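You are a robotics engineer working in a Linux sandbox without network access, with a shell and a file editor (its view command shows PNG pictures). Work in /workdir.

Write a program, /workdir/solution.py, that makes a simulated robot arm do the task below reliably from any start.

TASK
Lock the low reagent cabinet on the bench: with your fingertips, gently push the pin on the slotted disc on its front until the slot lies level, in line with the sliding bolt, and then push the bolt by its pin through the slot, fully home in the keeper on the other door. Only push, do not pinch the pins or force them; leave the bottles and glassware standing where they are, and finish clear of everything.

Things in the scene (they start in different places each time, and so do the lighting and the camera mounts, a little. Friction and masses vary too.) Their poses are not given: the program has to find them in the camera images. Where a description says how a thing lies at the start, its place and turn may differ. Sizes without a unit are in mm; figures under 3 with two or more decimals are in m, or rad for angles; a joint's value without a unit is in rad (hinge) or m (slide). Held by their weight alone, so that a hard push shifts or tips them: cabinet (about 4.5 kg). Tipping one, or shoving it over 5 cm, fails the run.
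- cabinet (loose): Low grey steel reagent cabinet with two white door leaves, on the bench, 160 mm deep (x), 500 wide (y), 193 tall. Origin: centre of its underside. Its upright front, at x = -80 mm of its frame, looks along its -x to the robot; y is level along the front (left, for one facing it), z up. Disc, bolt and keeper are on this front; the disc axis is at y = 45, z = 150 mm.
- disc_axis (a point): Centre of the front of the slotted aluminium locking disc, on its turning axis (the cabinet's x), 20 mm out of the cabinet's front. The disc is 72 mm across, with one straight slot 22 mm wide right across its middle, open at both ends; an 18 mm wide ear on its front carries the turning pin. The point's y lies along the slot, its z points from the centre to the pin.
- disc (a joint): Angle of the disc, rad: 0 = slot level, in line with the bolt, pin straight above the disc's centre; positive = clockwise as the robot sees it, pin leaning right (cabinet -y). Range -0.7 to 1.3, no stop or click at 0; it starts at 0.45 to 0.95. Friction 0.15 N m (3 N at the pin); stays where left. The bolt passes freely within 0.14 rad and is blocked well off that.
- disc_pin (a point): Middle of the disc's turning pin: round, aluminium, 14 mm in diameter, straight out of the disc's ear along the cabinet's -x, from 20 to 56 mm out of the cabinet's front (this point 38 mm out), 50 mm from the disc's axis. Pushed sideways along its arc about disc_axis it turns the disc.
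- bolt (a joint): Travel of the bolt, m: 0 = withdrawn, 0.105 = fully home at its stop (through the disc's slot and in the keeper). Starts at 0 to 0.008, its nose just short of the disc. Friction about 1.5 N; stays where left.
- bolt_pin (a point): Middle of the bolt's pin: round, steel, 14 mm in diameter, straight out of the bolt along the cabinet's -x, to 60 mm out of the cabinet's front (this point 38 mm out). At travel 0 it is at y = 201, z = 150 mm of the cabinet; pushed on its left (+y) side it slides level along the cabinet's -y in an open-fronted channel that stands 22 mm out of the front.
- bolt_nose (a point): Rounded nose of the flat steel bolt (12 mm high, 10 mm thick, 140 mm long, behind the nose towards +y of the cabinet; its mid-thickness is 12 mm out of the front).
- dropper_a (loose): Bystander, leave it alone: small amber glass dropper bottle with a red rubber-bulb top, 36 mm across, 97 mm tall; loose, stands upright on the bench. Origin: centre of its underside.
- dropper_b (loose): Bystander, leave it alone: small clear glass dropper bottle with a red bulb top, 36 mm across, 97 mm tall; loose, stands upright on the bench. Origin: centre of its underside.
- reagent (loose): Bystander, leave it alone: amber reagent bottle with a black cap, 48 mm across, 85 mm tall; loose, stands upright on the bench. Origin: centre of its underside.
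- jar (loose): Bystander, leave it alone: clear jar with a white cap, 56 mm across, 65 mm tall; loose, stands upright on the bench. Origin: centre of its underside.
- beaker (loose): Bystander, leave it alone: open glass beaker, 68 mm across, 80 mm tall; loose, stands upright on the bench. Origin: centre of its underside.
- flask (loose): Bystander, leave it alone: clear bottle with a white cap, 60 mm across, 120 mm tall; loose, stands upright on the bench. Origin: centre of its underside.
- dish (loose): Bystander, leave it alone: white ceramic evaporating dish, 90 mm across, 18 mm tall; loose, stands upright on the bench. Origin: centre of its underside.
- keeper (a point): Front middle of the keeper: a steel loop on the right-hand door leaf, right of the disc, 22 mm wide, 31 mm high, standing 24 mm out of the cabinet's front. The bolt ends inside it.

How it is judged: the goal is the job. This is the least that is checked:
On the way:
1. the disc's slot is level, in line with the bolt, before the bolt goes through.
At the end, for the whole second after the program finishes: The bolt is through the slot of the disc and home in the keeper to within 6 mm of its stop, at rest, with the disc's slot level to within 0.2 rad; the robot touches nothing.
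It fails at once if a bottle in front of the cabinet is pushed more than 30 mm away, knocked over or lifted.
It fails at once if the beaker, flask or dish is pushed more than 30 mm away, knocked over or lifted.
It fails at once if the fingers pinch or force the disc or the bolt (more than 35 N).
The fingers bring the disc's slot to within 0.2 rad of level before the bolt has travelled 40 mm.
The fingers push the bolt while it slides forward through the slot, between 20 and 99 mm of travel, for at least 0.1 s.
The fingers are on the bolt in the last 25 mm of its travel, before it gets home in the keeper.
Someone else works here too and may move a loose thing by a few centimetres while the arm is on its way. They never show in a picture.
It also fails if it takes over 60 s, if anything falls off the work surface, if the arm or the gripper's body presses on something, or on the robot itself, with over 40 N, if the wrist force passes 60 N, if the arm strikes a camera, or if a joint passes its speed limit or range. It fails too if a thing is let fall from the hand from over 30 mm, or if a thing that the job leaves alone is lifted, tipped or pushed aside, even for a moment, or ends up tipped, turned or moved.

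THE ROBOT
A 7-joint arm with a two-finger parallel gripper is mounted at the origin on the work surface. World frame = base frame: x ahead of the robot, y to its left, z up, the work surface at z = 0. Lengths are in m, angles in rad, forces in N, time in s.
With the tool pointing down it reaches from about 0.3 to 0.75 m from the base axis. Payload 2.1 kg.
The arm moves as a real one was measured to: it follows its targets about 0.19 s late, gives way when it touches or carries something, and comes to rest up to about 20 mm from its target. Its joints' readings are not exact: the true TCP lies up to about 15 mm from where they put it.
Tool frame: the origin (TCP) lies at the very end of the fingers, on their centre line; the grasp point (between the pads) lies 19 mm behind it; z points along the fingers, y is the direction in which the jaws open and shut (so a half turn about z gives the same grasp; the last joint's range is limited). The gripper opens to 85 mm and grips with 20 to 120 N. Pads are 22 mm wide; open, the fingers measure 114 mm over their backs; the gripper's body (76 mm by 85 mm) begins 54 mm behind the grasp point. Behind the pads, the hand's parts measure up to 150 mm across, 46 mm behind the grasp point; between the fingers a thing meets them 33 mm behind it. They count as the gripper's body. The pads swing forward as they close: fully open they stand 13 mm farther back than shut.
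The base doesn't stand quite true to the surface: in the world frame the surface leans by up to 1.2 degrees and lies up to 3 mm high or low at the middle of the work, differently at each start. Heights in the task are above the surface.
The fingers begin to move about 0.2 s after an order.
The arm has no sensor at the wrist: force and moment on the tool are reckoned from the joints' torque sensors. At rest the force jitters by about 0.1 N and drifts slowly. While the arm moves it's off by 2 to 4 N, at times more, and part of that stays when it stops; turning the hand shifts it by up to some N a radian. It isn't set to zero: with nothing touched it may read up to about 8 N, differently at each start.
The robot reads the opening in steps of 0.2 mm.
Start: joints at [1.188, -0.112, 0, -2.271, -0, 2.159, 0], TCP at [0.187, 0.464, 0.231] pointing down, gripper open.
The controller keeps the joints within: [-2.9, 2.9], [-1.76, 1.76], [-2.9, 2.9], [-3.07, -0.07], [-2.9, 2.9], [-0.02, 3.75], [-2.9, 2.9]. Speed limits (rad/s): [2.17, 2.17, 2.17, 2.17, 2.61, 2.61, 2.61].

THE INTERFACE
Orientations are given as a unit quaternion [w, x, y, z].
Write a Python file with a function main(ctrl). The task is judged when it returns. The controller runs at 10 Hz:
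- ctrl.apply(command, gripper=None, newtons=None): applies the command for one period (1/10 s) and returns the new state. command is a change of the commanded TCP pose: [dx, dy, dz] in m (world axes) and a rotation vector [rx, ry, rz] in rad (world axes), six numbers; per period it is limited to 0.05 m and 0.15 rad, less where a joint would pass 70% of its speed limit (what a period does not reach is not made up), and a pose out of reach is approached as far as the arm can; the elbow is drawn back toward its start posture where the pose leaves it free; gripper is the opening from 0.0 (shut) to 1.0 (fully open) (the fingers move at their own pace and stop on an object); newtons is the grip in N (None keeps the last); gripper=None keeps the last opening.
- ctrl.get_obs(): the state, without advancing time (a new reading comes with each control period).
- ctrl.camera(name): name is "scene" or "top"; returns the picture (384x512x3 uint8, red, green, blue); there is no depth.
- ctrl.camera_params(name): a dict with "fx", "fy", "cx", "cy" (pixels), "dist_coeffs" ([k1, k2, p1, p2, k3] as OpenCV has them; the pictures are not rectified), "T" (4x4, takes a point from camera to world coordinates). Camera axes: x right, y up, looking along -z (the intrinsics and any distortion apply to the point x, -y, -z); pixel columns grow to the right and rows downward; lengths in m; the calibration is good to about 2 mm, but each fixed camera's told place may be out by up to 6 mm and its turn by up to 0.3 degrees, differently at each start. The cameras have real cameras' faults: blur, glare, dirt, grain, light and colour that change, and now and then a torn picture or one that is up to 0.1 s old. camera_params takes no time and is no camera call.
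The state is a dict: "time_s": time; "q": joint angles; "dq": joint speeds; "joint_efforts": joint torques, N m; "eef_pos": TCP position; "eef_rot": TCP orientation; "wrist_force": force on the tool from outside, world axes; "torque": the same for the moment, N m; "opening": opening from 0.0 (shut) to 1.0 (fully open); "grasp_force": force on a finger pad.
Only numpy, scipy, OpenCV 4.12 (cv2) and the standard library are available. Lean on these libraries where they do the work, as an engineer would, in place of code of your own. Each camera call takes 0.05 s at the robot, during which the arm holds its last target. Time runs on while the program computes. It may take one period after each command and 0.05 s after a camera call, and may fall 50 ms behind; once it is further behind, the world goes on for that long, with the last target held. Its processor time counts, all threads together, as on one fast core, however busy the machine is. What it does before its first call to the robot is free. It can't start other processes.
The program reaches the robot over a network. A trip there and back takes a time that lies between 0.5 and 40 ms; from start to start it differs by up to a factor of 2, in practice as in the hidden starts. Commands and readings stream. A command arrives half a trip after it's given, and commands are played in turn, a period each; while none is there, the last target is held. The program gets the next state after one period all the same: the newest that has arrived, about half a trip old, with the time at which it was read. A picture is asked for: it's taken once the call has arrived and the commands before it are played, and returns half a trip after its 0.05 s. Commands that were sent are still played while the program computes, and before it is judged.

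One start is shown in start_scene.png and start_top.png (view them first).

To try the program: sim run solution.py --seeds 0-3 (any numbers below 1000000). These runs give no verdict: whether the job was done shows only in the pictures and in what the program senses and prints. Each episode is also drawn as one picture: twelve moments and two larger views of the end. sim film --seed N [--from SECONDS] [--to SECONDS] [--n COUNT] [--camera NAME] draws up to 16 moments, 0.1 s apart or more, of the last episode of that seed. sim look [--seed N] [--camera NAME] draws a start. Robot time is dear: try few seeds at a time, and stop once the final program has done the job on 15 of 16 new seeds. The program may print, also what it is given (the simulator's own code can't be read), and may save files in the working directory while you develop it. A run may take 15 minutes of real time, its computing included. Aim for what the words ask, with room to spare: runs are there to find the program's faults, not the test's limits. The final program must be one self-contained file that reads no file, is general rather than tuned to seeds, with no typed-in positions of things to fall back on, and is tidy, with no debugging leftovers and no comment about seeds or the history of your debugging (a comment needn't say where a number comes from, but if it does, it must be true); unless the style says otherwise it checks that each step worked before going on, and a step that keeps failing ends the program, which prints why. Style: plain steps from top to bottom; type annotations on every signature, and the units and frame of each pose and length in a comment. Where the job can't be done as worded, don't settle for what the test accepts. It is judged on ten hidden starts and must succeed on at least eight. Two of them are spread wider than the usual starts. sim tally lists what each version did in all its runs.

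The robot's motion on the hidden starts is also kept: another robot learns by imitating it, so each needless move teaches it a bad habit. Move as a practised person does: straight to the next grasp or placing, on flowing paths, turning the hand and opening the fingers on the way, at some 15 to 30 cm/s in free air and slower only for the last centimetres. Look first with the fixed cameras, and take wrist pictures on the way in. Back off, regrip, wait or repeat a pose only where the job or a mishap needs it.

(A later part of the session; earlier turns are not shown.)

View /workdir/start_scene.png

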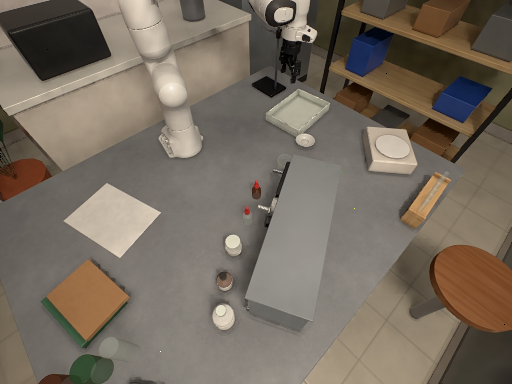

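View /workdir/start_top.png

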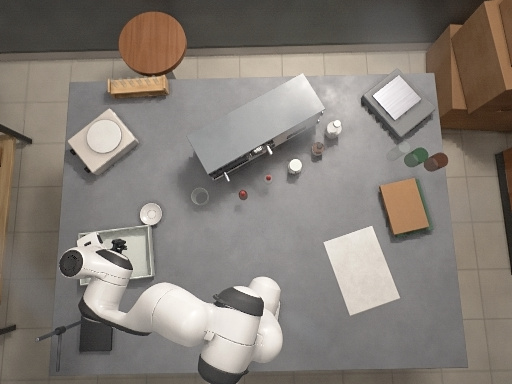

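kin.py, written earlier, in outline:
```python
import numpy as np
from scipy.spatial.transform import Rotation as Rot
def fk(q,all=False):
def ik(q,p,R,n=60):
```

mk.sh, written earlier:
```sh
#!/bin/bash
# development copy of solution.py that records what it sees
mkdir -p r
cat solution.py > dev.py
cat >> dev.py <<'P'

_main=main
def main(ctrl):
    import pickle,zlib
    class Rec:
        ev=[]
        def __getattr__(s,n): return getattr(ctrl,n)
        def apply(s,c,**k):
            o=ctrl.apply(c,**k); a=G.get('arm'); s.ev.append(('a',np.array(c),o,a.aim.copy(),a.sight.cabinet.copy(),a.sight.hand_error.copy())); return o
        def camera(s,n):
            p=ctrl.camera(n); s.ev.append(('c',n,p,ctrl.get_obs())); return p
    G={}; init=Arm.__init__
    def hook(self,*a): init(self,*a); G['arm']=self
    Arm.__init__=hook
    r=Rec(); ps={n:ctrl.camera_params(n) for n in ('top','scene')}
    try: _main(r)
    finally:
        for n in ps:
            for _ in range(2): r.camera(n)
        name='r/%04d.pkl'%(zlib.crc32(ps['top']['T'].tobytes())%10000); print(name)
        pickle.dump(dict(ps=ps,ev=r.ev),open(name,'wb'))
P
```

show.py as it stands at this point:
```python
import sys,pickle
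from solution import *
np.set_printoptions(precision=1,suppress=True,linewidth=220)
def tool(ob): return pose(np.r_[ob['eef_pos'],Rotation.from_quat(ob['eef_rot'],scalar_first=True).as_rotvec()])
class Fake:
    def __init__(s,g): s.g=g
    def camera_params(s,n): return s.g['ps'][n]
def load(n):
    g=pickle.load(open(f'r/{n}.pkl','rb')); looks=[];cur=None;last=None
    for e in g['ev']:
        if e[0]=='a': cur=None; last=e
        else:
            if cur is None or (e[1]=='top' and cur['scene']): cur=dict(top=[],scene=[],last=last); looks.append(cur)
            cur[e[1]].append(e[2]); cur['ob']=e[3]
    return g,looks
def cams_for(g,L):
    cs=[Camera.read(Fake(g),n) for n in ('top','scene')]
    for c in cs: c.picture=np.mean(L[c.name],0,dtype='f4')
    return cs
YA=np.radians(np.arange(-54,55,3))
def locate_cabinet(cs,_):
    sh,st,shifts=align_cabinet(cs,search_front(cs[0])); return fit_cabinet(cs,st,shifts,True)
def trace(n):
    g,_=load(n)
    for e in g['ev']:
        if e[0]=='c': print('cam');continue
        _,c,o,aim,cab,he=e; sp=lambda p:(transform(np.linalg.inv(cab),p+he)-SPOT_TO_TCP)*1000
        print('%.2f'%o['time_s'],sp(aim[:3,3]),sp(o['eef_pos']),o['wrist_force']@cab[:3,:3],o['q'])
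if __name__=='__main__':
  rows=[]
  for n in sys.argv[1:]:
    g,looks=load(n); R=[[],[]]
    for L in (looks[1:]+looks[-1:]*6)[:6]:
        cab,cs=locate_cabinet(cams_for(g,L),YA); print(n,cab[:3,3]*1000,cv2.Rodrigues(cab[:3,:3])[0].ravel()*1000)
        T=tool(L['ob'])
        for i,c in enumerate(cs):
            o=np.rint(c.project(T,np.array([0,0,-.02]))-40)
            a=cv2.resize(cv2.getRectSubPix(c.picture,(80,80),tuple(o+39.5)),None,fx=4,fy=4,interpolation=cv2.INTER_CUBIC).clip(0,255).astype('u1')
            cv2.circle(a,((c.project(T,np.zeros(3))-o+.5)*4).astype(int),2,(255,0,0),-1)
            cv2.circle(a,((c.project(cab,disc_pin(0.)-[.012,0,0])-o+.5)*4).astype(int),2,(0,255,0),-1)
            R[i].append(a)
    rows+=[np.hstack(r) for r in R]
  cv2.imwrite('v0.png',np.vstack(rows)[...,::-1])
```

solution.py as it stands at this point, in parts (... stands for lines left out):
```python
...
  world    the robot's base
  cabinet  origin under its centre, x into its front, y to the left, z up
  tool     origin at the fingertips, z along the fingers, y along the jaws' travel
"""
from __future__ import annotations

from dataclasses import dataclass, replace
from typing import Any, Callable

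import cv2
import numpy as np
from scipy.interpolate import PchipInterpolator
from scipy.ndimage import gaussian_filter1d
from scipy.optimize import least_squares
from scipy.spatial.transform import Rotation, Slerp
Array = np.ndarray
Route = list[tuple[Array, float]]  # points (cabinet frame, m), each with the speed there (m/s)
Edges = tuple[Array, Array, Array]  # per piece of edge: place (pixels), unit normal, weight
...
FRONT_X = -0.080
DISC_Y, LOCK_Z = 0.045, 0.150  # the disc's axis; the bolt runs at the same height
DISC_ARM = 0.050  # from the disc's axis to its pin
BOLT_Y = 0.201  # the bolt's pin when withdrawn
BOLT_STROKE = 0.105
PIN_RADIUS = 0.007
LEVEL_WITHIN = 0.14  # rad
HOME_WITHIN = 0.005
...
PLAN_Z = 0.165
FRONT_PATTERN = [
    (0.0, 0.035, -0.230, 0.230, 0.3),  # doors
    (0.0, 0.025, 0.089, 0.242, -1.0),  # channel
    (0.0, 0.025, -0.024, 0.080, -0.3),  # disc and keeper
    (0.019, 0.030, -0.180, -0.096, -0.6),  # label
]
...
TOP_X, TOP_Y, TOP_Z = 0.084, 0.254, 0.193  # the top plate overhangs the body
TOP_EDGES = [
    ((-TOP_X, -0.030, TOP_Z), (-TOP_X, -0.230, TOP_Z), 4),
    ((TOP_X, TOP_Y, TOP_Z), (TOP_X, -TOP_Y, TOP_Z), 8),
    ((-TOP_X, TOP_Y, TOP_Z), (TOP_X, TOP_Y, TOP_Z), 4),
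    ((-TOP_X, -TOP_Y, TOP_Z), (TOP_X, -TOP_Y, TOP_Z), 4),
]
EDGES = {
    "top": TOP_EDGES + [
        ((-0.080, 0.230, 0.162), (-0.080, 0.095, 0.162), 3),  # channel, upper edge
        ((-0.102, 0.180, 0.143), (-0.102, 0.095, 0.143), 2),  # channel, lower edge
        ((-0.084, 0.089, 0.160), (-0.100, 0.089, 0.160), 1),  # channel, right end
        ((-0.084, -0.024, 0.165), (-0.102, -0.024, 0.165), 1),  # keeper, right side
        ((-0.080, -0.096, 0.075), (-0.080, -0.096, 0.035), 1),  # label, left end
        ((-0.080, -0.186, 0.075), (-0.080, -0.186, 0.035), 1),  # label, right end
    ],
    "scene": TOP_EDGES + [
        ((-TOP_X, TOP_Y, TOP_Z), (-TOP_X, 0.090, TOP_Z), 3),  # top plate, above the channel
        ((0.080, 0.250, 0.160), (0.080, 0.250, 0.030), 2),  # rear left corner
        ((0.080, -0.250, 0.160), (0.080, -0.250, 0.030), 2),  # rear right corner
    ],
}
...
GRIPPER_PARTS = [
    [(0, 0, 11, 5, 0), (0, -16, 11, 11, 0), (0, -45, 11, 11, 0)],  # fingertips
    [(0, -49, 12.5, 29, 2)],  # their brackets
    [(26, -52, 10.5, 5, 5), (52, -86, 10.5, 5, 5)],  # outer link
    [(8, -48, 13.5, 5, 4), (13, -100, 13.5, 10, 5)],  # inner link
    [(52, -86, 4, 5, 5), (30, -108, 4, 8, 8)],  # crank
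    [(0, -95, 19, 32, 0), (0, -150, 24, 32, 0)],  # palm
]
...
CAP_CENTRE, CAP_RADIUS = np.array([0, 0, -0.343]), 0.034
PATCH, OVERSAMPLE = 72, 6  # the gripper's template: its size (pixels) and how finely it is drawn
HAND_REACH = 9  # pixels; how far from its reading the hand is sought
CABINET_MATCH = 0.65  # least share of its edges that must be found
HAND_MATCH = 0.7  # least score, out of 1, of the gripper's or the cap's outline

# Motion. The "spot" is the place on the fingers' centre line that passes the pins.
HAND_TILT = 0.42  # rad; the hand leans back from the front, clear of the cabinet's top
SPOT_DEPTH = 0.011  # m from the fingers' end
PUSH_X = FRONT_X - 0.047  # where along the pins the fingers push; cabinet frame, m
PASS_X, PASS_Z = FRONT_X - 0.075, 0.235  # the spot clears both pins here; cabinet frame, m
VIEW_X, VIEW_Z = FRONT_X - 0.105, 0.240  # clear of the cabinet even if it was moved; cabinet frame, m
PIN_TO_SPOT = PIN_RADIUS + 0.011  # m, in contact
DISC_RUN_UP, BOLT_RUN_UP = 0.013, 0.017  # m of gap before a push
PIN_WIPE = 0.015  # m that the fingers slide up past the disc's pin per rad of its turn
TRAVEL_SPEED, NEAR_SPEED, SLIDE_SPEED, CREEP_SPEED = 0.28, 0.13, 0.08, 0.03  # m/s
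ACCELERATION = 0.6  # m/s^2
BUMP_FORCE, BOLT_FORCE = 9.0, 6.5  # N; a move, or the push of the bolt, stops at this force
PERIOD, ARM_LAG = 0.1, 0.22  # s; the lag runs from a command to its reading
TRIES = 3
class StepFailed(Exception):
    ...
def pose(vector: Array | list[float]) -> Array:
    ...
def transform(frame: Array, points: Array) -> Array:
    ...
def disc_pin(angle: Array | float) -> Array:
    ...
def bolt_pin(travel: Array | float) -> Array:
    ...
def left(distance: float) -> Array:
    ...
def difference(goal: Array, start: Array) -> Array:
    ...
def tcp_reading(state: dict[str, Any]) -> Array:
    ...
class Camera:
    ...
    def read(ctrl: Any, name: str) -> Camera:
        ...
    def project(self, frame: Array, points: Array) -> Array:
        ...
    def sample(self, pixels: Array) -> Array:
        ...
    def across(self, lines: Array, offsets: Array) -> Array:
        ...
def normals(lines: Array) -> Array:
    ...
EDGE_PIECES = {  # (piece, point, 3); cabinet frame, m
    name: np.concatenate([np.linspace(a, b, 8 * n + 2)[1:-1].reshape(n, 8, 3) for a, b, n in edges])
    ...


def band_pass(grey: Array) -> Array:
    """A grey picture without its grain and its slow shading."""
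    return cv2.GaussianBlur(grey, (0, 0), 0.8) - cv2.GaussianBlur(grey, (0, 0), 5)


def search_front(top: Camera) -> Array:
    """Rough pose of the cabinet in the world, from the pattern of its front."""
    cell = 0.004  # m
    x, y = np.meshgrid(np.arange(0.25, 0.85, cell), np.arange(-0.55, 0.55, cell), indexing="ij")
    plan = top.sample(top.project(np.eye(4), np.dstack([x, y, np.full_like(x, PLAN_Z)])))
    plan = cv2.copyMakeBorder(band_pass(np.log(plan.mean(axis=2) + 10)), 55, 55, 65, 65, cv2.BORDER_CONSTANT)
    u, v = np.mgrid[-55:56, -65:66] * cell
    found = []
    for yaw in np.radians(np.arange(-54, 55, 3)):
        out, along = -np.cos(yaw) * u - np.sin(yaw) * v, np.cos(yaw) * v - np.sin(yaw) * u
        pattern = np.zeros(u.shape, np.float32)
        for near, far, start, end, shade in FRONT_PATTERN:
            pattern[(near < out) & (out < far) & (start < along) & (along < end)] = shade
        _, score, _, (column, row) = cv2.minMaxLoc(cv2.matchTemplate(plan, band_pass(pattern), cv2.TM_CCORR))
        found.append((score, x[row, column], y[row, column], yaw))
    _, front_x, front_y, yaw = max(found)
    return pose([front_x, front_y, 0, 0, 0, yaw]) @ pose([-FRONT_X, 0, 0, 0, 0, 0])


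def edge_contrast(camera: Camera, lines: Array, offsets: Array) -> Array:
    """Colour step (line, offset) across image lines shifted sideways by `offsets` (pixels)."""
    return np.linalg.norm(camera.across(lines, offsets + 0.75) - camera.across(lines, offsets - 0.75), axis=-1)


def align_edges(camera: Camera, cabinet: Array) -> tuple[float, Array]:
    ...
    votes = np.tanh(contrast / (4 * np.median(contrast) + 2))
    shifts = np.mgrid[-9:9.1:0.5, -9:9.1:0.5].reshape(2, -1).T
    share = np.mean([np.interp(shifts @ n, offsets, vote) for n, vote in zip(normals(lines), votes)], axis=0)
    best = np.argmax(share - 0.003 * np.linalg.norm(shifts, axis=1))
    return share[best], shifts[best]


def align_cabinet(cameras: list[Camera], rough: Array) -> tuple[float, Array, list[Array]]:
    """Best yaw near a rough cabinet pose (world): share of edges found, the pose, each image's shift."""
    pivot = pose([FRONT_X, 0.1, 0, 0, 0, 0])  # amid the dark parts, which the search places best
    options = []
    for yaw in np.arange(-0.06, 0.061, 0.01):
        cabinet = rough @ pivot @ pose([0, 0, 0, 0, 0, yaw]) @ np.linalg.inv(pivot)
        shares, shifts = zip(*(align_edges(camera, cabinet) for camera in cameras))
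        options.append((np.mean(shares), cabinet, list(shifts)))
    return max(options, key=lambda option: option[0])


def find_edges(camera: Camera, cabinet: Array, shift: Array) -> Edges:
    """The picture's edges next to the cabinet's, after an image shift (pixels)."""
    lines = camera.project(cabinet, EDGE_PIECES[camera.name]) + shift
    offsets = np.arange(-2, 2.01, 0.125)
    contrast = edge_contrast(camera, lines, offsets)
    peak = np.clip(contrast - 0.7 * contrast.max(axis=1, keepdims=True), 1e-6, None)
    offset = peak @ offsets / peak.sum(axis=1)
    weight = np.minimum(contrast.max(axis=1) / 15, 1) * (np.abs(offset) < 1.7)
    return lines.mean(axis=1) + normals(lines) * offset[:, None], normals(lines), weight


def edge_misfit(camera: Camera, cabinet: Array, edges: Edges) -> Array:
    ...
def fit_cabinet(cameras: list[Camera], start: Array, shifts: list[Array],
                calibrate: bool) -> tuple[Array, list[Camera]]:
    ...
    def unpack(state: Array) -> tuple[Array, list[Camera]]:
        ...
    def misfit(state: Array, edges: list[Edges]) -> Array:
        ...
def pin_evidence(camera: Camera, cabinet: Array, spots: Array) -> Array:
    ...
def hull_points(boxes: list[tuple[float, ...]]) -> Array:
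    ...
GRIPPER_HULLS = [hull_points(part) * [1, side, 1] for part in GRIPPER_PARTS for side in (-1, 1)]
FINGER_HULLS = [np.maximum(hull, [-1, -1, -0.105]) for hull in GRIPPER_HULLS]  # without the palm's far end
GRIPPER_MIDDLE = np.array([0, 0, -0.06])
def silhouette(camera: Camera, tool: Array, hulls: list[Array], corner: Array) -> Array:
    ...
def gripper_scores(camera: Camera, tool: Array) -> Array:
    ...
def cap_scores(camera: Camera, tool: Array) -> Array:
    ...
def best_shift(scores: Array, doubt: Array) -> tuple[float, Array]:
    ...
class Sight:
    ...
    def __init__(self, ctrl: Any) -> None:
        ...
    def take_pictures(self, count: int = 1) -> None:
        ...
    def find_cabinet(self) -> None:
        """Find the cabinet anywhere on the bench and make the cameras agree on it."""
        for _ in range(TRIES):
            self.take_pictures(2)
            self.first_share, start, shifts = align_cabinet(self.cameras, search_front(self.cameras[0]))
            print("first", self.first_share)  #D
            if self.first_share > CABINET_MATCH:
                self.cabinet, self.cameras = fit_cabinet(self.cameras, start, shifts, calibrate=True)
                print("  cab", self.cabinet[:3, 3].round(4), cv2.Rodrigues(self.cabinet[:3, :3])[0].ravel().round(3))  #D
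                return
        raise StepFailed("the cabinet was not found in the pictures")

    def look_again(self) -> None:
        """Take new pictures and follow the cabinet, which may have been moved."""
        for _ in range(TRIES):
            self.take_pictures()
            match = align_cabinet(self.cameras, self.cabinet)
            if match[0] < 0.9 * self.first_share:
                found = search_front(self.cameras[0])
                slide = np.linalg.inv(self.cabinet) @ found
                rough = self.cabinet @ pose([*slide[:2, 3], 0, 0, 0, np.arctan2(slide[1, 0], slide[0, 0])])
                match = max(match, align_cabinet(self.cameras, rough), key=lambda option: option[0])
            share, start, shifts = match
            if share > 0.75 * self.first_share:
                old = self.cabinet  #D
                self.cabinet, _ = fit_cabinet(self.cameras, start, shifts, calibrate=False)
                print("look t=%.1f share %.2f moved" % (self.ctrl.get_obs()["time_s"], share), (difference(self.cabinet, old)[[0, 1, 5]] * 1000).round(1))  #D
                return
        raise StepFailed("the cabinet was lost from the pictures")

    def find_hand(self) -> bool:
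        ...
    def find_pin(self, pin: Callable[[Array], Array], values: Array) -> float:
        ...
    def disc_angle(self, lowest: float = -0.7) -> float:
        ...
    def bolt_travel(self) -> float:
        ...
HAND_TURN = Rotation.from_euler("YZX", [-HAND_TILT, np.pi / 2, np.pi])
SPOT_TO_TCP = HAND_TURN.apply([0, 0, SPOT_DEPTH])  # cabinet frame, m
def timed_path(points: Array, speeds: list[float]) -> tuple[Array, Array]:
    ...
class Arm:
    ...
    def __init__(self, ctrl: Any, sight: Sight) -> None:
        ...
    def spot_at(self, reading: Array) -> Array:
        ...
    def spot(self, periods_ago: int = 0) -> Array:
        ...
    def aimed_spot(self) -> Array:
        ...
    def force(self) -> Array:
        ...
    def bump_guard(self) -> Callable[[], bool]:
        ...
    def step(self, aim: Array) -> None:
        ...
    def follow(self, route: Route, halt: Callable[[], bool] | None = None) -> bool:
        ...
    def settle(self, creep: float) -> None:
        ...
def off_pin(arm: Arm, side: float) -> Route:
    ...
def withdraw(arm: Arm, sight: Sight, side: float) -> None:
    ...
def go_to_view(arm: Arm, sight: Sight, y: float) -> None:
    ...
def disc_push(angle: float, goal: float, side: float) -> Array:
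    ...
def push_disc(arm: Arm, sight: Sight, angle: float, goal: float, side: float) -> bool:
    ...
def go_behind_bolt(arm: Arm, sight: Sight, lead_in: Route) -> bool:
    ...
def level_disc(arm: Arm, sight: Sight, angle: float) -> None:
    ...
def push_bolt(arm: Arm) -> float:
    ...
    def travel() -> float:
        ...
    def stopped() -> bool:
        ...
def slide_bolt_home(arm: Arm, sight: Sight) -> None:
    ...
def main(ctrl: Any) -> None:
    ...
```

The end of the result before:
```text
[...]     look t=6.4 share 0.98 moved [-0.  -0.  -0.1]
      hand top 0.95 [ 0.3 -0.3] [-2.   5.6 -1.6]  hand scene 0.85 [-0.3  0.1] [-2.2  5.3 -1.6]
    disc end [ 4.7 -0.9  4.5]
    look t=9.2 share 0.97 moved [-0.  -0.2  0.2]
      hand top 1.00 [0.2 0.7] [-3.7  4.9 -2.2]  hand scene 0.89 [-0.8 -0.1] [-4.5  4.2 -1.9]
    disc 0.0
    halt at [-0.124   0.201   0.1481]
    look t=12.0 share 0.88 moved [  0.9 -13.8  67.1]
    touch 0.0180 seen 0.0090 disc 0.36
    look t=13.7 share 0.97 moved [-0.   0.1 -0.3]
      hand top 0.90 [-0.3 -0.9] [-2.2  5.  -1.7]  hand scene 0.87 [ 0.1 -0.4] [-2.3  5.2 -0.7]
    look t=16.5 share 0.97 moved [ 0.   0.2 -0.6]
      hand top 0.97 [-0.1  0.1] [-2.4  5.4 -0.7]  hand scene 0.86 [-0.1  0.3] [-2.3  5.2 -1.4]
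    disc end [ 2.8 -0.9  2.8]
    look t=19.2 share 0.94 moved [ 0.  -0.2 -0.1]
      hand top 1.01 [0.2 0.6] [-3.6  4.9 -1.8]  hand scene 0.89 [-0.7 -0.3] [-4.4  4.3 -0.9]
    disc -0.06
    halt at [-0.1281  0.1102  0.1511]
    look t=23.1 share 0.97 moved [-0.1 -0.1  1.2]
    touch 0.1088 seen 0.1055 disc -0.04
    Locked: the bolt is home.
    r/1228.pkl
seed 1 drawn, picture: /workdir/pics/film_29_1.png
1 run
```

```bash
cd /workdir; cat > lim.py <<'E'
from show import *
import kin,glob
kin.L=.281
np.set_printoptions(precision=2)
for f in sorted(glob.glob('r/*')):
    g,_=load(f[2:6]); A=[e for e in g['ev'] if e[0]=='a']; q=np.array([e[2]['q'] for e in A]); cab=A[-1][4]
    sp=np.array([transform(np.linalg.inv(e[4]),e[2]['eef_pos']+e[5])-SPOT_TO_TCP for e in A]);F=np.array([e[2]['wrist_force']@e[4][:3,:3] for e in A])
    i=[k for k,e in enumerate(A) if abs(sp[k,2]-.15)<.01 and sp[k,1]>.125]; j=i[np.argmax(sp[i,1])]
    print(f,cab[:2,3],'%.2f'%np.arctan2(cab[1,0],cab[0,0]),q.min(0)[[3,4,6]],q.max(0)[[4,5]],'bolt res %.1f'%(F[[k for k in i if k>=j],1].max()-F[j,1]),'xmax %.0f'%(sp[i,0].max()*1000))
def run(x,y,yaw,gain):
    C=pose([x,y,0,0,0,yaw]);R=Rotation.from_matrix(C[:3,:3])*HAND_TURN; q=kin.q0.copy();Q=[]
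    for P,n in (([-.185,-.02,.24],30),([-.127,-.02,.17],12),([-.127,.027,.2],20),([-.155,.235,.17],20),([-.127,.235,.15],8),([-.127,.114,.15],25)):
        p=transform(C,P+SPOT_TO_TCP);E=kin.fk(q);p0=E[:3,3];R0=Rotation.from_matrix(E[:3,:3]);rv=(R*R0.inv()).as_rotvec()
        for i in range(n):
          u=(i+1)/n
          for it in range(2):
            E,Ts=kin.fk(q,1);J=np.array([np.r_[np.cross(T[:3,2],E[:3,3]-T[:3,3]),T[:3,2]] for T in Ts]).T
            e=np.r_[p0+u*(p-p0)-E[:3,3],(Rotation.from_rotvec(rv*u)*R0*Rotation.from_matrix(E[:3,:3]).inv()).as_rotvec()]
            Ji=np.linalg.pinv(J);q=q+Ji@e+(np.eye(7)-Ji@J)@(kin.q0-q)*gain*(it==0)
          Q.append(q)
    Q=np.array(Q);return Q.min(0)[[3,4,6]],Q.max(0)[[4,5]],abs(np.diff(Q,axis=0)).max()*10
for a in ((.636,.027,-.31),(.604,.176,.33),(.675,-.074,.066),(.58,-.2,.55),(.58,0,.55),(.58,.25,.55),(.58,-.2,-.55),(.58,.2,-.55),(.56,0,0),(.76,.2,-.5),(.76,-.2,.5)):
    print(a,run(*a,.01),run(*a,.03))
E
python3 lim.py
for s in $(seq 100 139); do p=$(sim look --seed $s --camera top | sed 's/picture: //'); mv $p d/top_$s.png; done
cat > scan.py <<'E'
from show import *
import glob
g,_=load(1228)
for f in ['start_top.png']+sorted(glob.glob('d/top_*')):
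    c=Camera.read(Fake(g),'top'); c.picture=cv2.imread(f)[...,::-1].astype('f4'); C=search_front(c); sh,C,_=align_cabinet([c],C)
    print(f,(C[:2,3]*1000).round(),'%.2f share %.2f'%(np.arctan2(C[1,0],C[0,0]),sh))
E
python3 scan.py
```

```text
r/0436.pkl [0.63 0.04] 0.24 [-2.86 -0.58 -1.93] [0.04 3.05] bolt res 4.3 xmax -118
r/1228.pkl [ 0.64 -0.08] 0.04 [-2.82 -0.61 -1.94] [0.13 3.02] bolt res 4.3 xmax -118
r/1428.pkl [0.64 0.09] 0.03 [-2.76 -0.61 -1.24] [0.   2.91] bolt res 5.0 xmax -118
r/1675.pkl [ 0.64 -0.12] -0.35 [-2.78 -0.6  -1.14] [0.   2.92] bolt res 4.4 xmax -117
r/1874.pkl [0.62 0.12] -0.08 [-2.78 -0.68 -1.09] [0.   2.92] bolt res 5.4 xmax -118
r/2525.pkl [0.65 0.17] 0.34 [-2.68 -0.46 -1.9 ] [0.2  2.97] bolt res 3.3 xmax -117
r/3719.pkl [0.64 0.03] -0.31 [-2.61 -0.62 -0.69] [0.   2.78] bolt res 2.9 xmax -113
r/5533.pkl [0.68 0.04] -0.26 [-2.64 -0.58 -0.74] [0.   2.84] bolt res 2.4 xmax -117
r/7005.pkl [0.71 0.04] 0.05 [-2.66 -0.48 -1.75] [0.19 2.92] bolt res 3.4 xmax -117
r/7685.pkl [ 0.68 -0.07] 0.06 [-2.77 -0.5  -2.11] [0.32 3.01] bolt res 4.4 xmax -118
r/8949.pkl [ 0.68 -0.01] -0.37 [-2.62 -0.55 -0.75] [0.   2.82] bolt res 4.0 xmax -118
r/9571.pkl [0.6  0.18] 0.33 [-2.8  -0.56 -1.64] [-0.    2.99] bolt res 6.1 xmax -117
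(0.636, 0.027, -0.31) (array([-2.71, -0.76, -0.53]), array([-0.02,  2.81]), np.float64(0.30257564354334465)) (array([-2.71, -0.76, -0.53]), array([-0.02,  2.82]), np.float64(0.30112664679589257))
(0.604, 0.176, 0.33) (array([-2.8 , -0.66, -1.36]), array([-0.02,  3.  ]), np.float64(0.5745856607297894)) (array([-2.8 , -0.65, -1.36]), array([-0.02,  3.  ]), np.float64(0.5747718633902843))
(0.675, -0.074, 0.066) (array([-2.8 , -0.7 , -1.62]), array([0.05, 3.03]), np.float64(0.9397698125592302)) (array([-2.8 , -0.69, -1.61]), array([0.04, 3.03]), np.float64(0.961085289849315))
(0.58, -0.2, 0.55) (array([-3.02, -1.02, -2.28]), array([-0.02,  2.53]), np.float64(0.9441503433679799)) (array([-3.03, -0.93, -2.3 ]), array([-0.02,  2.59]), np.float64(0.9515944001227528))
(0.58, 0, 0.55) (array([-3.12, -0.92, -1.95]), array([-0.02,  2.9 ]), np.float64(0.794297603562768)) (array([-3.13, -0.87, -1.96]), array([-0.02,  2.92]), np.float64(0.8000844627720016))
(0.58, 0.25, 0.55) (array([-2.78, -0.65, -1.61]), array([-0.02,  3.03]), np.float64(0.6623330313349096)) (array([-2.78, -0.64, -1.61]), array([-0.02,  3.04]), np.float64(0.657711223356765))
(0.58, -0.2, -0.55) (array([-2.88, -0.96, -0.61]), array([-0.02,  2.85]), np.float64(0.4642954826793222)) (array([-2.88, -0.93, -0.62]), array([-0.02,  2.85]), np.float64(0.4642955948432004))
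(0.58, 0.2, -0.55) (array([-2.42, -0.65, -0.04]), array([-0.02,  2.48]), np.float64(0.562638426144022)) (array([-2.42, -0.65, -0.06]), array([-0.02,  2.48]), np.float64(0.562275338270628))
(0.56, 0, 0) (array([-2.98, -0.96, -1.06]), array([-0.02,  2.91]), np.float64(0.5017904694241893)) (array([-2.98, -0.93, -1.06]), array([-0.02,  2.92]), np.float64(0.5101001926313387))
(0.76, 0.2, -0.5) (array([-32.05, -30.32,  -0.41]), array([ 0.19, 39.48]), np.float64(658.0400313411718)) (array([-552.38,   -0.42, -228.18]), array([284.32, 270.53]), np.float64(4845.296140306005))
(0.76, -0.2, 0.5) (array([-2.75, -0.91, -2.31]), array([-0.02,  2.7 ]), np.float64(1.0723311175466144)) (array([-2.75, -1.04, -2.28]), array([-0.02,  2.62]), np.float64(1.0788568142199484))
start_top.png [674. -21.] 0.48 share 0.89
d/top_100.png [674.  -2.] -0.10 share 1.00
d/top_101.png [612. -47.] 0.08 share 0.86
d/top_102.png [711.  37.] -0.22 share 0.95
d/top_103.png [710. -22.] -0.15 share 0.95
d/top_104.png [711.  98.] 0.20 share 0.88
d/top_105.png [734.  38.] 0.05 share 0.99
d/top_106.png [630.  51.] 0.11 share 0.99
d/top_107.png [710. -67.] 0.23 share 1.00
d/top_108.png [ 701. -115.] -0.06 share 0.98
d/top_109.png [633. -75.] -0.32 share 0.90
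d/top_110.png [706. -50.] -0.10 share 0.97
d/top_111.png [617.   4.] 0.38 share 0.94
d/top_112.png [690.  10.] -0.36 share 0.82
d/top_113.png [ 653. -227.] 0.04 share 1.00
d/top_114.png [720. -60.] 0.02 share 0.80
d/top_115.png [654.   0.] 0.40 share 0.72
d/top_116.png [587.  50.] 0.20 share 0.82
d/top_117.png [727.  -1.] -0.27 share 0.78
d/top_118.png [631.  55.] 0.01 share 0.96
d/top_119.png [ 653. -179.] -0.06 share 0.89
d/top_120.png [ 721. -139.] 0.29 share 0.90
d/top_121.png [ 655. -135.] -0.26 share 0.83
d/top_122.png [918. 294.] 0.09 share 0.46
d/top_123.png [664. -97.] -0.03 share 0.89
d/top_124.png [714. -67.] 0.24 share 0.93
d/top_125.png [526. 316.] -1.00 share 0.48
d/top_126.png [ 654. -152.] -0.34 share 1.00
d/top_127.png [ 627. -122.] -0.30 share 0.89
d/top_128.png [701.  34.] 0.47 share 0.99
d/top_129.png [ 690. -162.] -0.36 share 0.92
d/top_130.png [ 649. -197.] -0.55 share 0.87
d/top_131.png [718.  26.] 0.10 share 0.98
d/top_132.png [892. 249.] -0.01 share 0.49
d/top_133.png [725. -36.] -0.28 share 0.97
d/top_134.png [621. -22.] -0.20 share 0.66
d/top_135.png [ 622. -157.] 0.11 share 0.93
d/top_136.png [677. 169.] 0.29 share 0.87
d/top_137.png [ 647. -149.] -0.66 share 0.96
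d/top_138.png [572. -27.] -0.21 share 0.78
d/top_139.png [683. 130.] 0.20 share 0.95
```

```bash
cd /workdir; python3 -c "
import cv2,numpy as np
I=[cv2.resize(cv2.imread(f'd/top_{i}.png')[30:230,110:410],None,fx=2,fy=2) for i in (122,125,132,134,115,138)]
cv2.imwrite('v0.png',np.vstack([np.hstack(I[:3]),np.hstack(I[3:])]))"
```

View /workdir/v0.png

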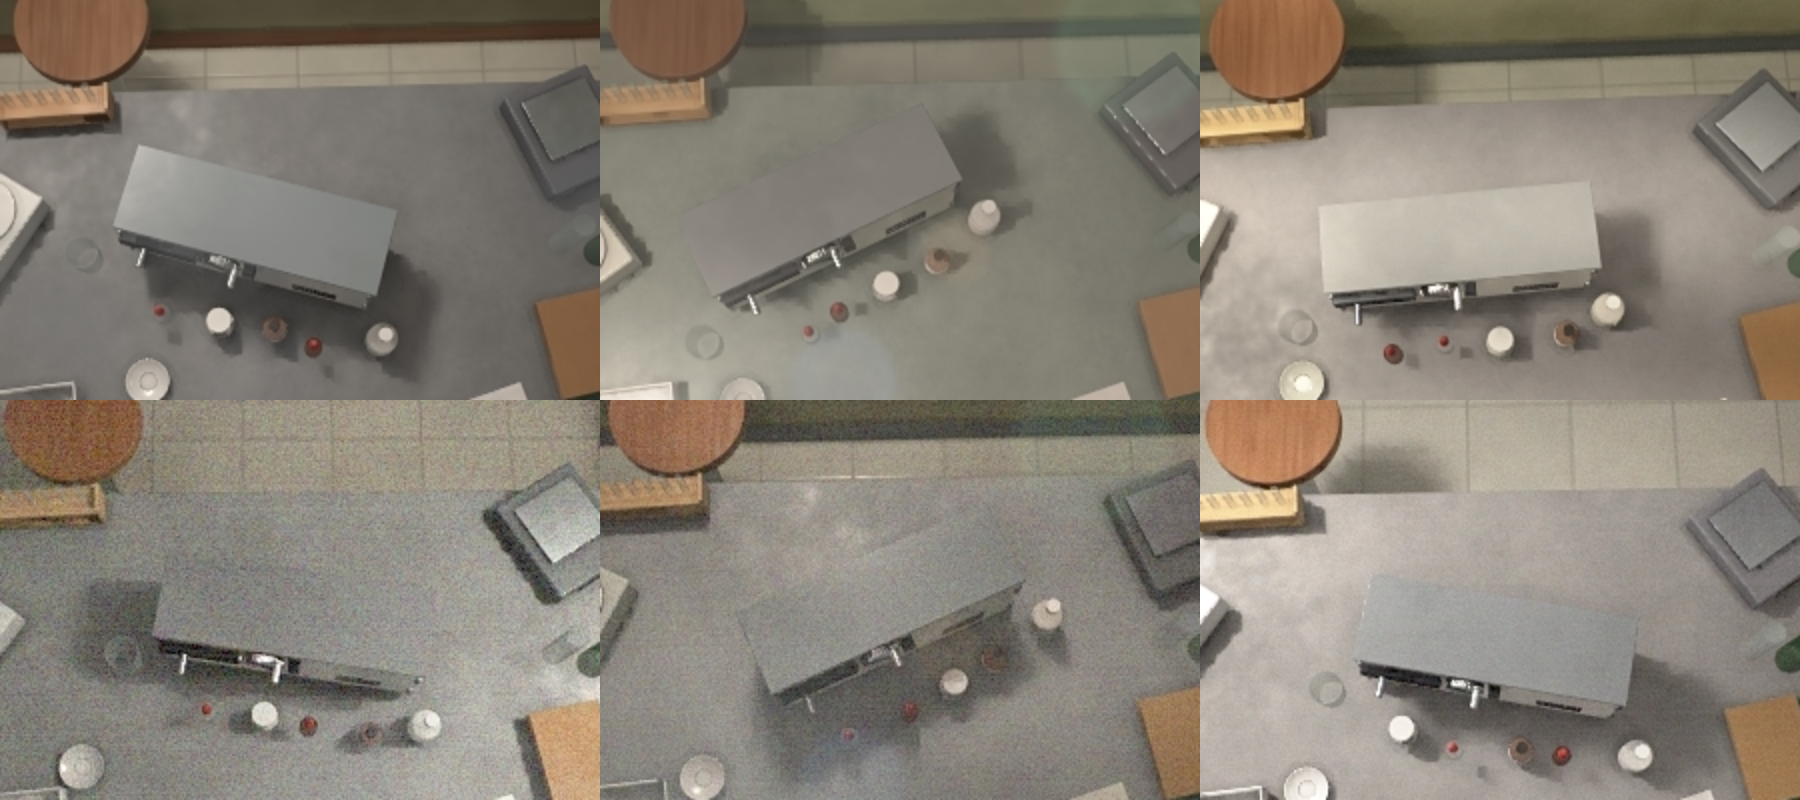

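```bash
cd /workdir; for s in $(seq 140 219); do p=$(sim look --seed $s --camera top | sed 's/picture: //'); mv $p d/top_$s.png; done
python3 - <<'E'
s=open('solution.py').read()
a=s.index("def search_front(");b=s.index("def edge_contrast(")
s=s[:a]+'''def search_front(top: Camera, count: int) -> list[Array]:
    """The `count` likeliest rough poses of the cabinet in the world, from the pattern of its front."""
    cell = 0.004  # m
    x, y = np.meshgrid(np.arange(0.3, 0.8, cell), np.arange(-0.6, 0.6, cell), indexing="ij")
    plan = top.sample(top.project(np.eye(4), np.dstack([x, y, np.full_like(x, PLAN_Z)])))
    plan = np.tanh(band_pass(np.log(plan.mean(axis=2) + 10)) / SAT)  # a front in shadow counts as much
    plan = cv2.copyMakeBorder(plan, 55, 55, 65, 65, cv2.BORDER_CONSTANT)
    u, v = np.mgrid[-55:56, -65:66] * cell
    yaws = np.radians(np.arange(-54, 55, 3))
    scores = []
    for yaw in yaws:
        out, along = -np.cos(yaw) * u - np.sin(yaw) * v, np.cos(yaw) * v - np.sin(yaw) * u
        pattern = np.zeros(u.shape, np.float32)
        for near, far, start, end, shade in FRONT_PATTERN:
            pattern[(near < out) & (out < far) & (start < along) & (along < end)] = shade
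        scores.append(cv2.matchTemplate(plan, band_pass(pattern), cv2.TM_CCORR))
    score, yaw = np.max(scores, axis=0), yaws[np.argmax(scores, axis=0)]
    peaks = np.flatnonzero(score == cv2.dilate(score, np.ones((9, 15))))
    return [pose([x.flat[i], y.flat[i], 0, 0, 0, yaw.flat[i]]) @ pose([-FRONT_X, 0, 0, 0, 0, 0])
            for i in peaks[np.argsort(-score.flat[peaks])[:count]]]


'''+s[b:]
open('solution.py','w').write(s)
E
cat > scan.py <<'E'
from show import *
import glob,solution
from multiprocessing import Pool
g,_=load(1228)
def job(f):
    cv2.setNumThreads(1)
    c=Camera.read(Fake(g),'top'); c.picture=cv2.imread(f)[...,::-1].astype('f4'); out=[]
    for sat in (.03,.06,.1,.2):
        solution.SAT=sat; R=[align_cabinet([c],C) for C in search_front(c,6)]; sh=[r[0] for r in R]; i=np.argmax(sh); C=R[i][1]
        far=[r[0] for r in R if np.linalg.norm(r[1][:2,3]-C[:2,3])>.06]
        out.append((i,sh[i],max(far),*C[:2,3],np.arctan2(C[1,0],C[0,0])))
    return out
F=sorted(glob.glob('d/top_*')); R=np.array(Pool(4).map(job,F))
np.set_printoptions(precision=2)
print((R[:,:,0]>0).sum(0),R[:,:,0].max(0),R[:,:,1].min(0),R[:,:,2].max(0))
for f,r in zip(F,R):
    if r[:,0].max()>0 or r[:,1].min()<.72 or abs(r[1,5])>.45 or r[1,3]<.6 or r[1,3]>.745 or abs(r[1,4])>.2: print(f,r[:,0],r[:,1],r[1,2:])
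E
OMP_NUM_THREADS=1 python3 scan.py
```

```text
[10  5  3  1] [4. 3. 2. 1.] [0.61 0.61 0.67 0.67] [0.71 0.75 0.75 0.75]
d/top_110.png [1. 0. 0. 0.] [0.98 0.98 0.97 0.97] [ 0.61  0.7  -0.05 -0.11]
d/top_113.png [0. 0. 0. 0.] [1. 1. 1. 1.] [ 0.69  0.65 -0.22  0.04]
d/top_115.png [0. 0. 1. 0.] [0.61 0.61 0.69 0.69] [ 0.5   0.67 -0.02  0.41]
d/top_116.png [0. 0. 0. 0.] [0.82 0.82 0.82 0.82] [0.51 0.58 0.05 0.19]
d/top_128.png [0. 0. 0. 0.] [0.99 0.99 0.99 0.99] [0.69 0.7  0.04 0.47]
d/top_130.png [0. 0. 0. 0.] [0.87 0.87 0.87 0.87] [ 0.66  0.65 -0.2  -0.55]
d/top_132.png [1. 0. 0. 0.] [0.99 0.99 0.99 0.99] [0.6  0.58 0.04 0.05]
d/top_134.png [0. 0. 0. 0.] [0.67 0.67 0.67 0.67] [ 0.51  0.62 -0.02 -0.2 ]
d/top_137.png [0. 0. 0. 0.] [0.96 0.96 0.96 0.96] [ 0.64  0.65 -0.15 -0.66]
d/top_138.png [0. 0. 0. 0.] [0.8 0.8 0.8 0.8] [ 0.6   0.57 -0.02 -0.21]
d/top_145.png [0. 0. 0. 0.] [0.97 0.97 0.97 0.97] [ 0.53  0.58  0.02 -0.19]
d/top_147.png [1. 1. 0. 0.] [1. 1. 1. 1.] [0.57 0.66 0.06 0.24]
d/top_148.png [0. 0. 0. 0.] [0.94 0.94 0.94 0.94] [ 0.59  0.69 -0.12 -0.48]
d/top_149.png [0. 0. 0. 0.] [0.96 0.96 0.96 0.96] [ 0.51  0.66 -0.19 -0.73]
d/top_150.png [0. 0. 0. 0.] [0.95 0.95 0.95 0.95] [ 0.48  0.64 -0.1  -0.48]
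d/top_152.png [0. 0. 0. 0.] [0.97 0.97 0.97 0.97] [ 0.51  0.6  -0.04  0.02]
d/top_153.png [0. 0. 0. 0.] [0.92 0.92 0.92 0.92] [ 0.56  0.64 -0.18 -0.45]
d/top_158.png [0. 0. 0. 0.] [0.88 0.88 0.88 0.88] [ 0.57  0.56  0.06 -0.23]
d/top_159.png [0. 0. 0. 0.] [0.8 0.8 0.8 0.8] [ 0.56  0.55 -0.06 -0.33]
d/top_166.png [0. 0. 0. 0.] [0.91 0.91 0.91 0.91] [ 0.61  0.59 -0.06  0.33]
d/top_167.png [4. 0. 0. 0.] [0.77 0.77 0.83 0.81] [ 0.55  0.64 -0.16  0.11]
d/top_169.png [0. 0. 0. 0.] [0.96 0.98 0.98 0.98] [ 0.59  0.59 -0.09 -0.22]
d/top_170.png [0. 0. 0. 0.] [0.89 0.89 0.89 0.89] [ 0.58  0.6  -0.16 -0.28]
d/top_171.png [0. 0. 0. 0.] [0.97 0.97 0.97 0.97] [ 0.61  0.59 -0.12  0.01]
d/top_173.png [2. 1. 1. 1.] [0.99 0.99 0.99 0.99] [ 0.61  0.63  0.01 -0.07]
d/top_177.png [0. 0. 0. 0.] [0.91 0.91 0.91 0.91] [ 0.53  0.59  0.   -0.17]
d/top_182.png [1. 0. 0. 0.] [0.9 0.9 0.9 0.9] [ 0.54  0.56 -0.    0.12]
d/top_183.png [0. 0. 0. 0.] [0.95 0.95 0.95 0.95] [ 0.59  0.65 -0.02 -0.46]
d/top_192.png [0. 0. 0. 0.] [0.86 0.86 0.86 0.86] [ 0.55  0.63 -0.11 -0.45]
d/top_193.png [1. 1. 0. 0.] [1. 1. 1. 1.] [ 0.57  0.71 -0.08  0.14]
d/top_197.png [1. 1. 0. 0.] [0.95 0.95 0.95 0.95] [ 0.59  0.68 -0.04  0.47]
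d/top_198.png [0. 0. 0. 0.] [0.95 0.95 0.95 0.95] [0.51 0.69 0.04 0.55]
d/top_201.png [0. 0. 0. 0.] [0.94 0.94 0.94 0.94] [ 0.51  0.66 -0.07 -0.46]
d/top_203.png [0. 0. 0. 0.] [0.87 0.87 0.87 0.87] [0.53 0.57 0.04 0.3 ]
d/top_209.png [0. 0. 0. 0.] [0.97 0.97 0.97 0.97] [ 0.6   0.67 -0.18 -0.51]
d/top_213.png [1. 0. 0. 0.] [1. 1. 1. 1.] [0.56 0.68 0.07 0.24]
d/top_214.png [4. 3. 2. 0.] [0.83 0.83 0.91 0.91] [ 0.67  0.63 -0.13  0.15]
```

```bash
cd /workdir; python3 - <<'E'
s=open('solution.py').read()
s=s.replace("/ SAT)  # a front in shadow counts as much","/ 0.2)  # caps the contrast of clutter")
a=s.index("def align_cabinet(");b=s.index("def find_edges(")
s=s[:a]+'''def align_cabinet(cameras: list[Camera], guesses: list[Array]) -> tuple[float, Array, list[Array]]:
    """The best of rough cabinet poses (world), each tried at several yaws.

    Returns the share of edges found, the pose and each image's shift (pixels).
    """
    pivot = pose([FRONT_X, 0.1, 0, 0, 0, 0])  # amid the dark parts, which the search places best
    options = []
    for guess, yaw in product(guesses, np.arange(-0.06, 0.061, 0.01)):
        cabinet = guess @ pivot @ pose([0, 0, 0, 0, 0, yaw]) @ np.linalg.inv(pivot)
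        shares, shifts = zip(*(align_edges(camera, cabinet) for camera in cameras))
        options.append((np.mean(shares), cabinet, list(shifts)))
    return max(options, key=lambda option: option[0])


'''+s[b:]
s=s.replace("from typing","from itertools import product\nfrom typing")
s=s.replace("search_front(self.cameras[0]))","search_front(self.cameras[0], 5))")
a=s.index("            match = align_cabinet(self.cameras, self.cabinet)");b=s.index("            if share > 0.75")
s=s[:a]+'''            share, start, shifts = align_cabinet(self.cameras, [self.cabinet])
            if share < 0.85 * self.first_share:  # search afresh, keeping its height and lean
                slides = [np.linalg.inv(self.cabinet) @ found for found in search_front(self.cameras[0], 5)]
                guesses = [self.cabinet @ pose([*s[:2, 3], 0, 0, 0, np.arctan2(s[1, 0], s[0, 0])])
                           for s in slides if np.linalg.norm(s[:2, 3]) < 0.15]
                share, start, shifts = align_cabinet(self.cameras, [self.cabinet] + guesses)
'''+s[b:]
s=s.replace("FRONT_X - 0.105, 0.240","FRONT_X - 0.085, 0.250").replace("SPOT_DEPTH = 0.011","SPOT_DEPTH = 0.013")
open('solution.py','w').write(s)
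E
sed -i 's/search_front(cs\[0\])/search_front(cs[0],5)/' show.py; ./mk.sh; rm r/*; for s in 159 182 149 198 115 134; do sim run dev.py --seeds $s | grep -v "^1 run"; done
```

```text
seed 159: ran (14.56 s, 0.37 s of it while the program computed)
  peaks (forces smoothed over 0.04 s; joint_speed as a share of its limit): {'wrist_N': 5.7, 'joint_speed': 0.35}
  printed:
    first 0.8650756922445382
      cab [ 0.5664 -0.0481 -0.0012] [-0.005  0.013 -0.203]
    disc 0.69
    look t=3.3 share 0.89 moved [ 0.1 -0.1  0.3]
      hand top 0.94 [-1.3  2.6] [-7.3  1.4 -0.6]  hand scene 0.81 [-0.1  1.2] [-6.9  1.3 -4.8]
    look t=6.5 share 0.87 moved [ 0.   0.  -0.2]
      hand top 1.00 [-0.3 -0.3] [-6.5  2.1 -4.6]  hand scene 0.70 [-0.7  0.2] [-6.7  1.3 -4.9]
    disc end [-1.1 -0.9  0.5]
    look t=9.2 share 0.89 moved [0.  0.  0.3]
      hand top 1.02 [-0.8 -0.3] [-6.6  3.2 -4.4]  hand scene 0.82 [-1.2  0.1] [-7.4  1.9 -4.5]
    disc 0.02
    halt at [-0.128   0.1159  0.1514]
    look t=13.0 share 0.88 moved [ 0.   0.2 -0.3]
    touch 0.1031 seen 0.1045 disc 0.03
    Locked: the bolt is home.
    r/0661.pkl
seed 159 drawn, picture: /workdir/pics/film_30_159.png
seed 182: ran (15.56 s, 0.4 s of it while the program computed)
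  peaks (forces smoothed over 0.04 s; joint_speed as a share of its limit): {'wrist_N': 5.22, 'joint_speed': 0.36}
  printed:
    first 0.890912422900292
      cab [ 5.718e-01 -1.730e-02 -2.000e-04] [-0.017  0.014  0.091]
    disc 0.88
    look t=3.7 share 0.89 moved [ 0.1 -0.  -0.1]
      hand top 0.83 [-2.8  2.1] [-4.   7.9 -0.8]  hand scene 0.86 [1.3 0.7] [-2.7  8.9 -3.6]
    look t=7.4 share 0.89 moved [-0.   0.1 -0. ]
      hand top 0.87 [ 0.8 -0.4] [-2.1  7.  -3.3]  hand scene 0.89 [0.6 0.3] [-1.5  7.4 -4.2]
    disc end [ 2.1 -2.2  1. ]
    look t=10.1 share 0.93 moved [-0.2 -0.1 -0.7]
      hand top 0.99 [0.2 0.8] [-3.3  7.3 -4.6]  hand scene 0.92 [-0.4  0.6] [-3.4  6.9 -6.1]
    disc 0.03
    halt at [-0.1277  0.1125  0.1515]
    look t=14.0 share 0.90 moved [ 0.2 -0.2  1.6]
    touch 0.1065 seen 0.1050 disc 0.03
    Locked: the bolt is home.
    r/5539.pkl
seed 182 drawn, picture: /workdir/pics/film_31_182.png
seed 149: ran (14.91 s, 0.33 s of it while the program computed)
  peaks (forces smoothed over 0.04 s; joint_speed as a share of its limit): {'wrist_N': 5.92, 'joint_speed': 0.4}
  printed:
    first 0.915877557212204
      cab [ 0.6732 -0.1702 -0.0065] [ 0.022  0.022 -0.684]
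    disc 0.52
    look t=3.9 share 0.94 moved [ 0.1  0.  -0.2]
      hand top 1.02 [-1.8  0.2] [-3.5  3.4 -0.1]  hand scene 0.79 [0.4 1.6] [-2.4  4.4 -5.1]
    look t=6.8 share 0.90 moved [ 0.  -0.  -0.7]
      hand top 1.03 [0.3 0.3] [-2.5  3.4 -5.3]  hand scene 0.76 [0.3 1.9] [-0.8  4.3 -9.9]
    disc end [ 2.3 -0.5 -5.3]
    look t=9.6 share 0.94 moved [-0.1  0.1  1. ]
      hand top 1.02 [-0.7 -0.8] [-0.5  6.5 -8.8]  hand scene 0.78 [-1.3 -0.7] [-1.4  4.4 -7.5]
    disc 0.03
    halt at [-0.1291  0.1154  0.1517]
    look t=13.3 share 0.93 moved [ 0.1 -0.  -0.6]
    touch 0.1036 seen 0.1050 disc 0.03
    Locked: the bolt is home.
    r/4042.pkl
seed 149 drawn, picture: /workdir/pics/film_32_149.png
seed 198: ran (28.07 s, 0.44 s of it while the program computed)
  peaks (forces smoothed over 0.04 s; joint_speed as a share of its limit): {'wrist_N': 6.93, 'joint_speed': 0.71}
  printed:
    first 0.9485044173129937
      cab [0.6673 0.0282 0.0064] [ 0.016 -0.01   0.579]
    disc 0.63
    look t=3.9 share 0.90 moved [ 0.  -0.1 -0.3]
      hand top 1.02 [-1.8  0.8] [ 1.   5.  -1.1]  hand scene 0.89 [ 0.7 -0.8] [1.5 5.9 1.4]
    look t=7.3 share 0.88 moved [-0.   0.1 -0.3]
      hand top 1.00 [0.7 0.2] [0.3 4.9 1.5]  hand scene 0.89 [0.3 0.1] [0.7 5.  1.3]
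    disc end [ 0.1 -0.7  1.2]
    look t=10.2 share 0.87 moved [ 0.2  0.1 -1.2]
      hand top 0.90 [1.2 1.1] [-2.7  4.   0.7]  hand scene 0.92 [-0.1  0.1] [-2.7  4.   0.5]
    disc -0.07
    halt at [-0.1268  0.1089  0.15  ]
    look t=14.3 share 0.86 moved [-0.2 -0.1  2.2]
    touch 0.1101 seen 0.0500 disc -0.10
    look t=16.1 share 0.87 moved [ 0.1  0.1 -2. ]
      hand top 0.94 [0.2 0.2] [-3.3  3.9  0.4]  hand scene 0.92 [0.1 0.1] [-3.2  3.9  0.2]
    halt at [-0.1264  0.1088  0.1493]
    look t=20.3 share 0.87 moved [-0.2 -0.2  1.6]
    touch 0.1102 seen 0.0475 disc -0.10
    look t=22.2 share 0.87 moved [ 0.2  0.2 -1.8]
      hand top 0.95 [0.2 0.2] [-3.8  3.7  0.1]  hand scene 0.92 [-0.1 -0.1] [-3.9  3.8  0.3]
    halt at [-0.1263  0.1087  0.1493]
    look t=26.5 share 0.86 moved [-0.2 -0.1  1.9]
    touch 0.1103 seen 0.0475 disc -0.10
    Stopped: the bolt would not go home; it is at 47 mm.
    r/5600.pkl
seed 198 drawn, picture: /workdir/pics/film_33_198.png
seed 115: ran (15.46 s, 0.33 s of it while the program computed)
  peaks (forces smoothed over 0.04 s; joint_speed as a share of its limit): {'wrist_N': 8.81, 'joint_speed': 0.41}
  printed:
    first 0.8419206900389509
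      cab [ 0.6275 -0.009  -0.0015] [-0.006  0.014  0.411]
    disc 0.45
    look t=3.7 share 0.85 moved [ 0.  -0.  -1.1]
      hand top 0.95 [0.7 1.1] [-3.2 -0.5 -0.3]  hand scene 0.89 [0.7 0.3] [-2.3 -0.2 -1.6]
    look t=6.8 share 0.84 moved [ 0.1 -0.1 -0.6]
      hand top 0.98 [0.3 0.1] [-2.7 -0.8 -1.6]  hand scene 0.81 [0.4 0.4] [-2.1 -0.9 -2.8]
    disc end [1.9 0.2 1.4]
    look t=9.7 share 0.85 moved [-0.1  0.1  0.9]
      hand top 0.84 [0.2 0.7] [-3.6 -0.6 -3.1]  hand scene 0.85 [-0.6  0.3] [-4.1 -1.  -3.8]
    disc -0.06
    halt at [-0.1282  0.1124  0.153 ]
    look t=13.9 share 0.84 moved [ 0.   0.2 -0.9]
    touch 0.1066 seen 0.1085 disc -0.05
    Locked: the bolt is home.
    r/6663.pkl
seed 115 drawn, picture: /workdir/pics/film_34_115.png
seed 134: ran (14.85 s, 0.28 s of it while the program computed)
  peaks (forces smoothed over 0.04 s; joint_speed as a share of its limit): {'wrist_N': 5.38, 'joint_speed': 0.35}
  printed:
    first 0.7998962219224292
      cab [ 0.6156 -0.0437 -0.0041] [ 0.003  0.02  -0.163]
    disc 0.6
    look t=3.6 share 0.80 moved [-0.2 -0.  -0.5]
      hand top 0.93 [-0.3  2.4] [-6.3 -0.2 -0.7]  hand scene 0.83 [0.6 0.7] [-5.7  0.4 -3.3]
    look t=6.7 share 0.79 moved [ 0.2  0.1 -0.1]
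      hand top 0.98 [ 0.2 -0.1] [-5.5  0.  -3.3]  hand scene 0.84 [0.1 0.4] [-5.2  0.  -4.4]
    disc end [-0.  -0.9  0.1]
    look t=9.3 share 0.82 moved [0.1 0.2 0.9]
      hand top 1.01 [0.4 0.8] [-6.8 -1.1 -5.2]  hand scene 0.87 [-0.3  0.1] [-7.  -1.4 -5.3]
    disc 0.06
    halt at [-0.1283  0.1135  0.1514]
    look t=13.2 share 0.80 moved [-0.  -0.2 -0.7]
    touch 0.1055 seen 0.1075 disc 0.05
    Locked: the bolt is home.
    r/3952.pkl
seed 134 drawn, picture: /workdir/pics/film_35_134.png
```

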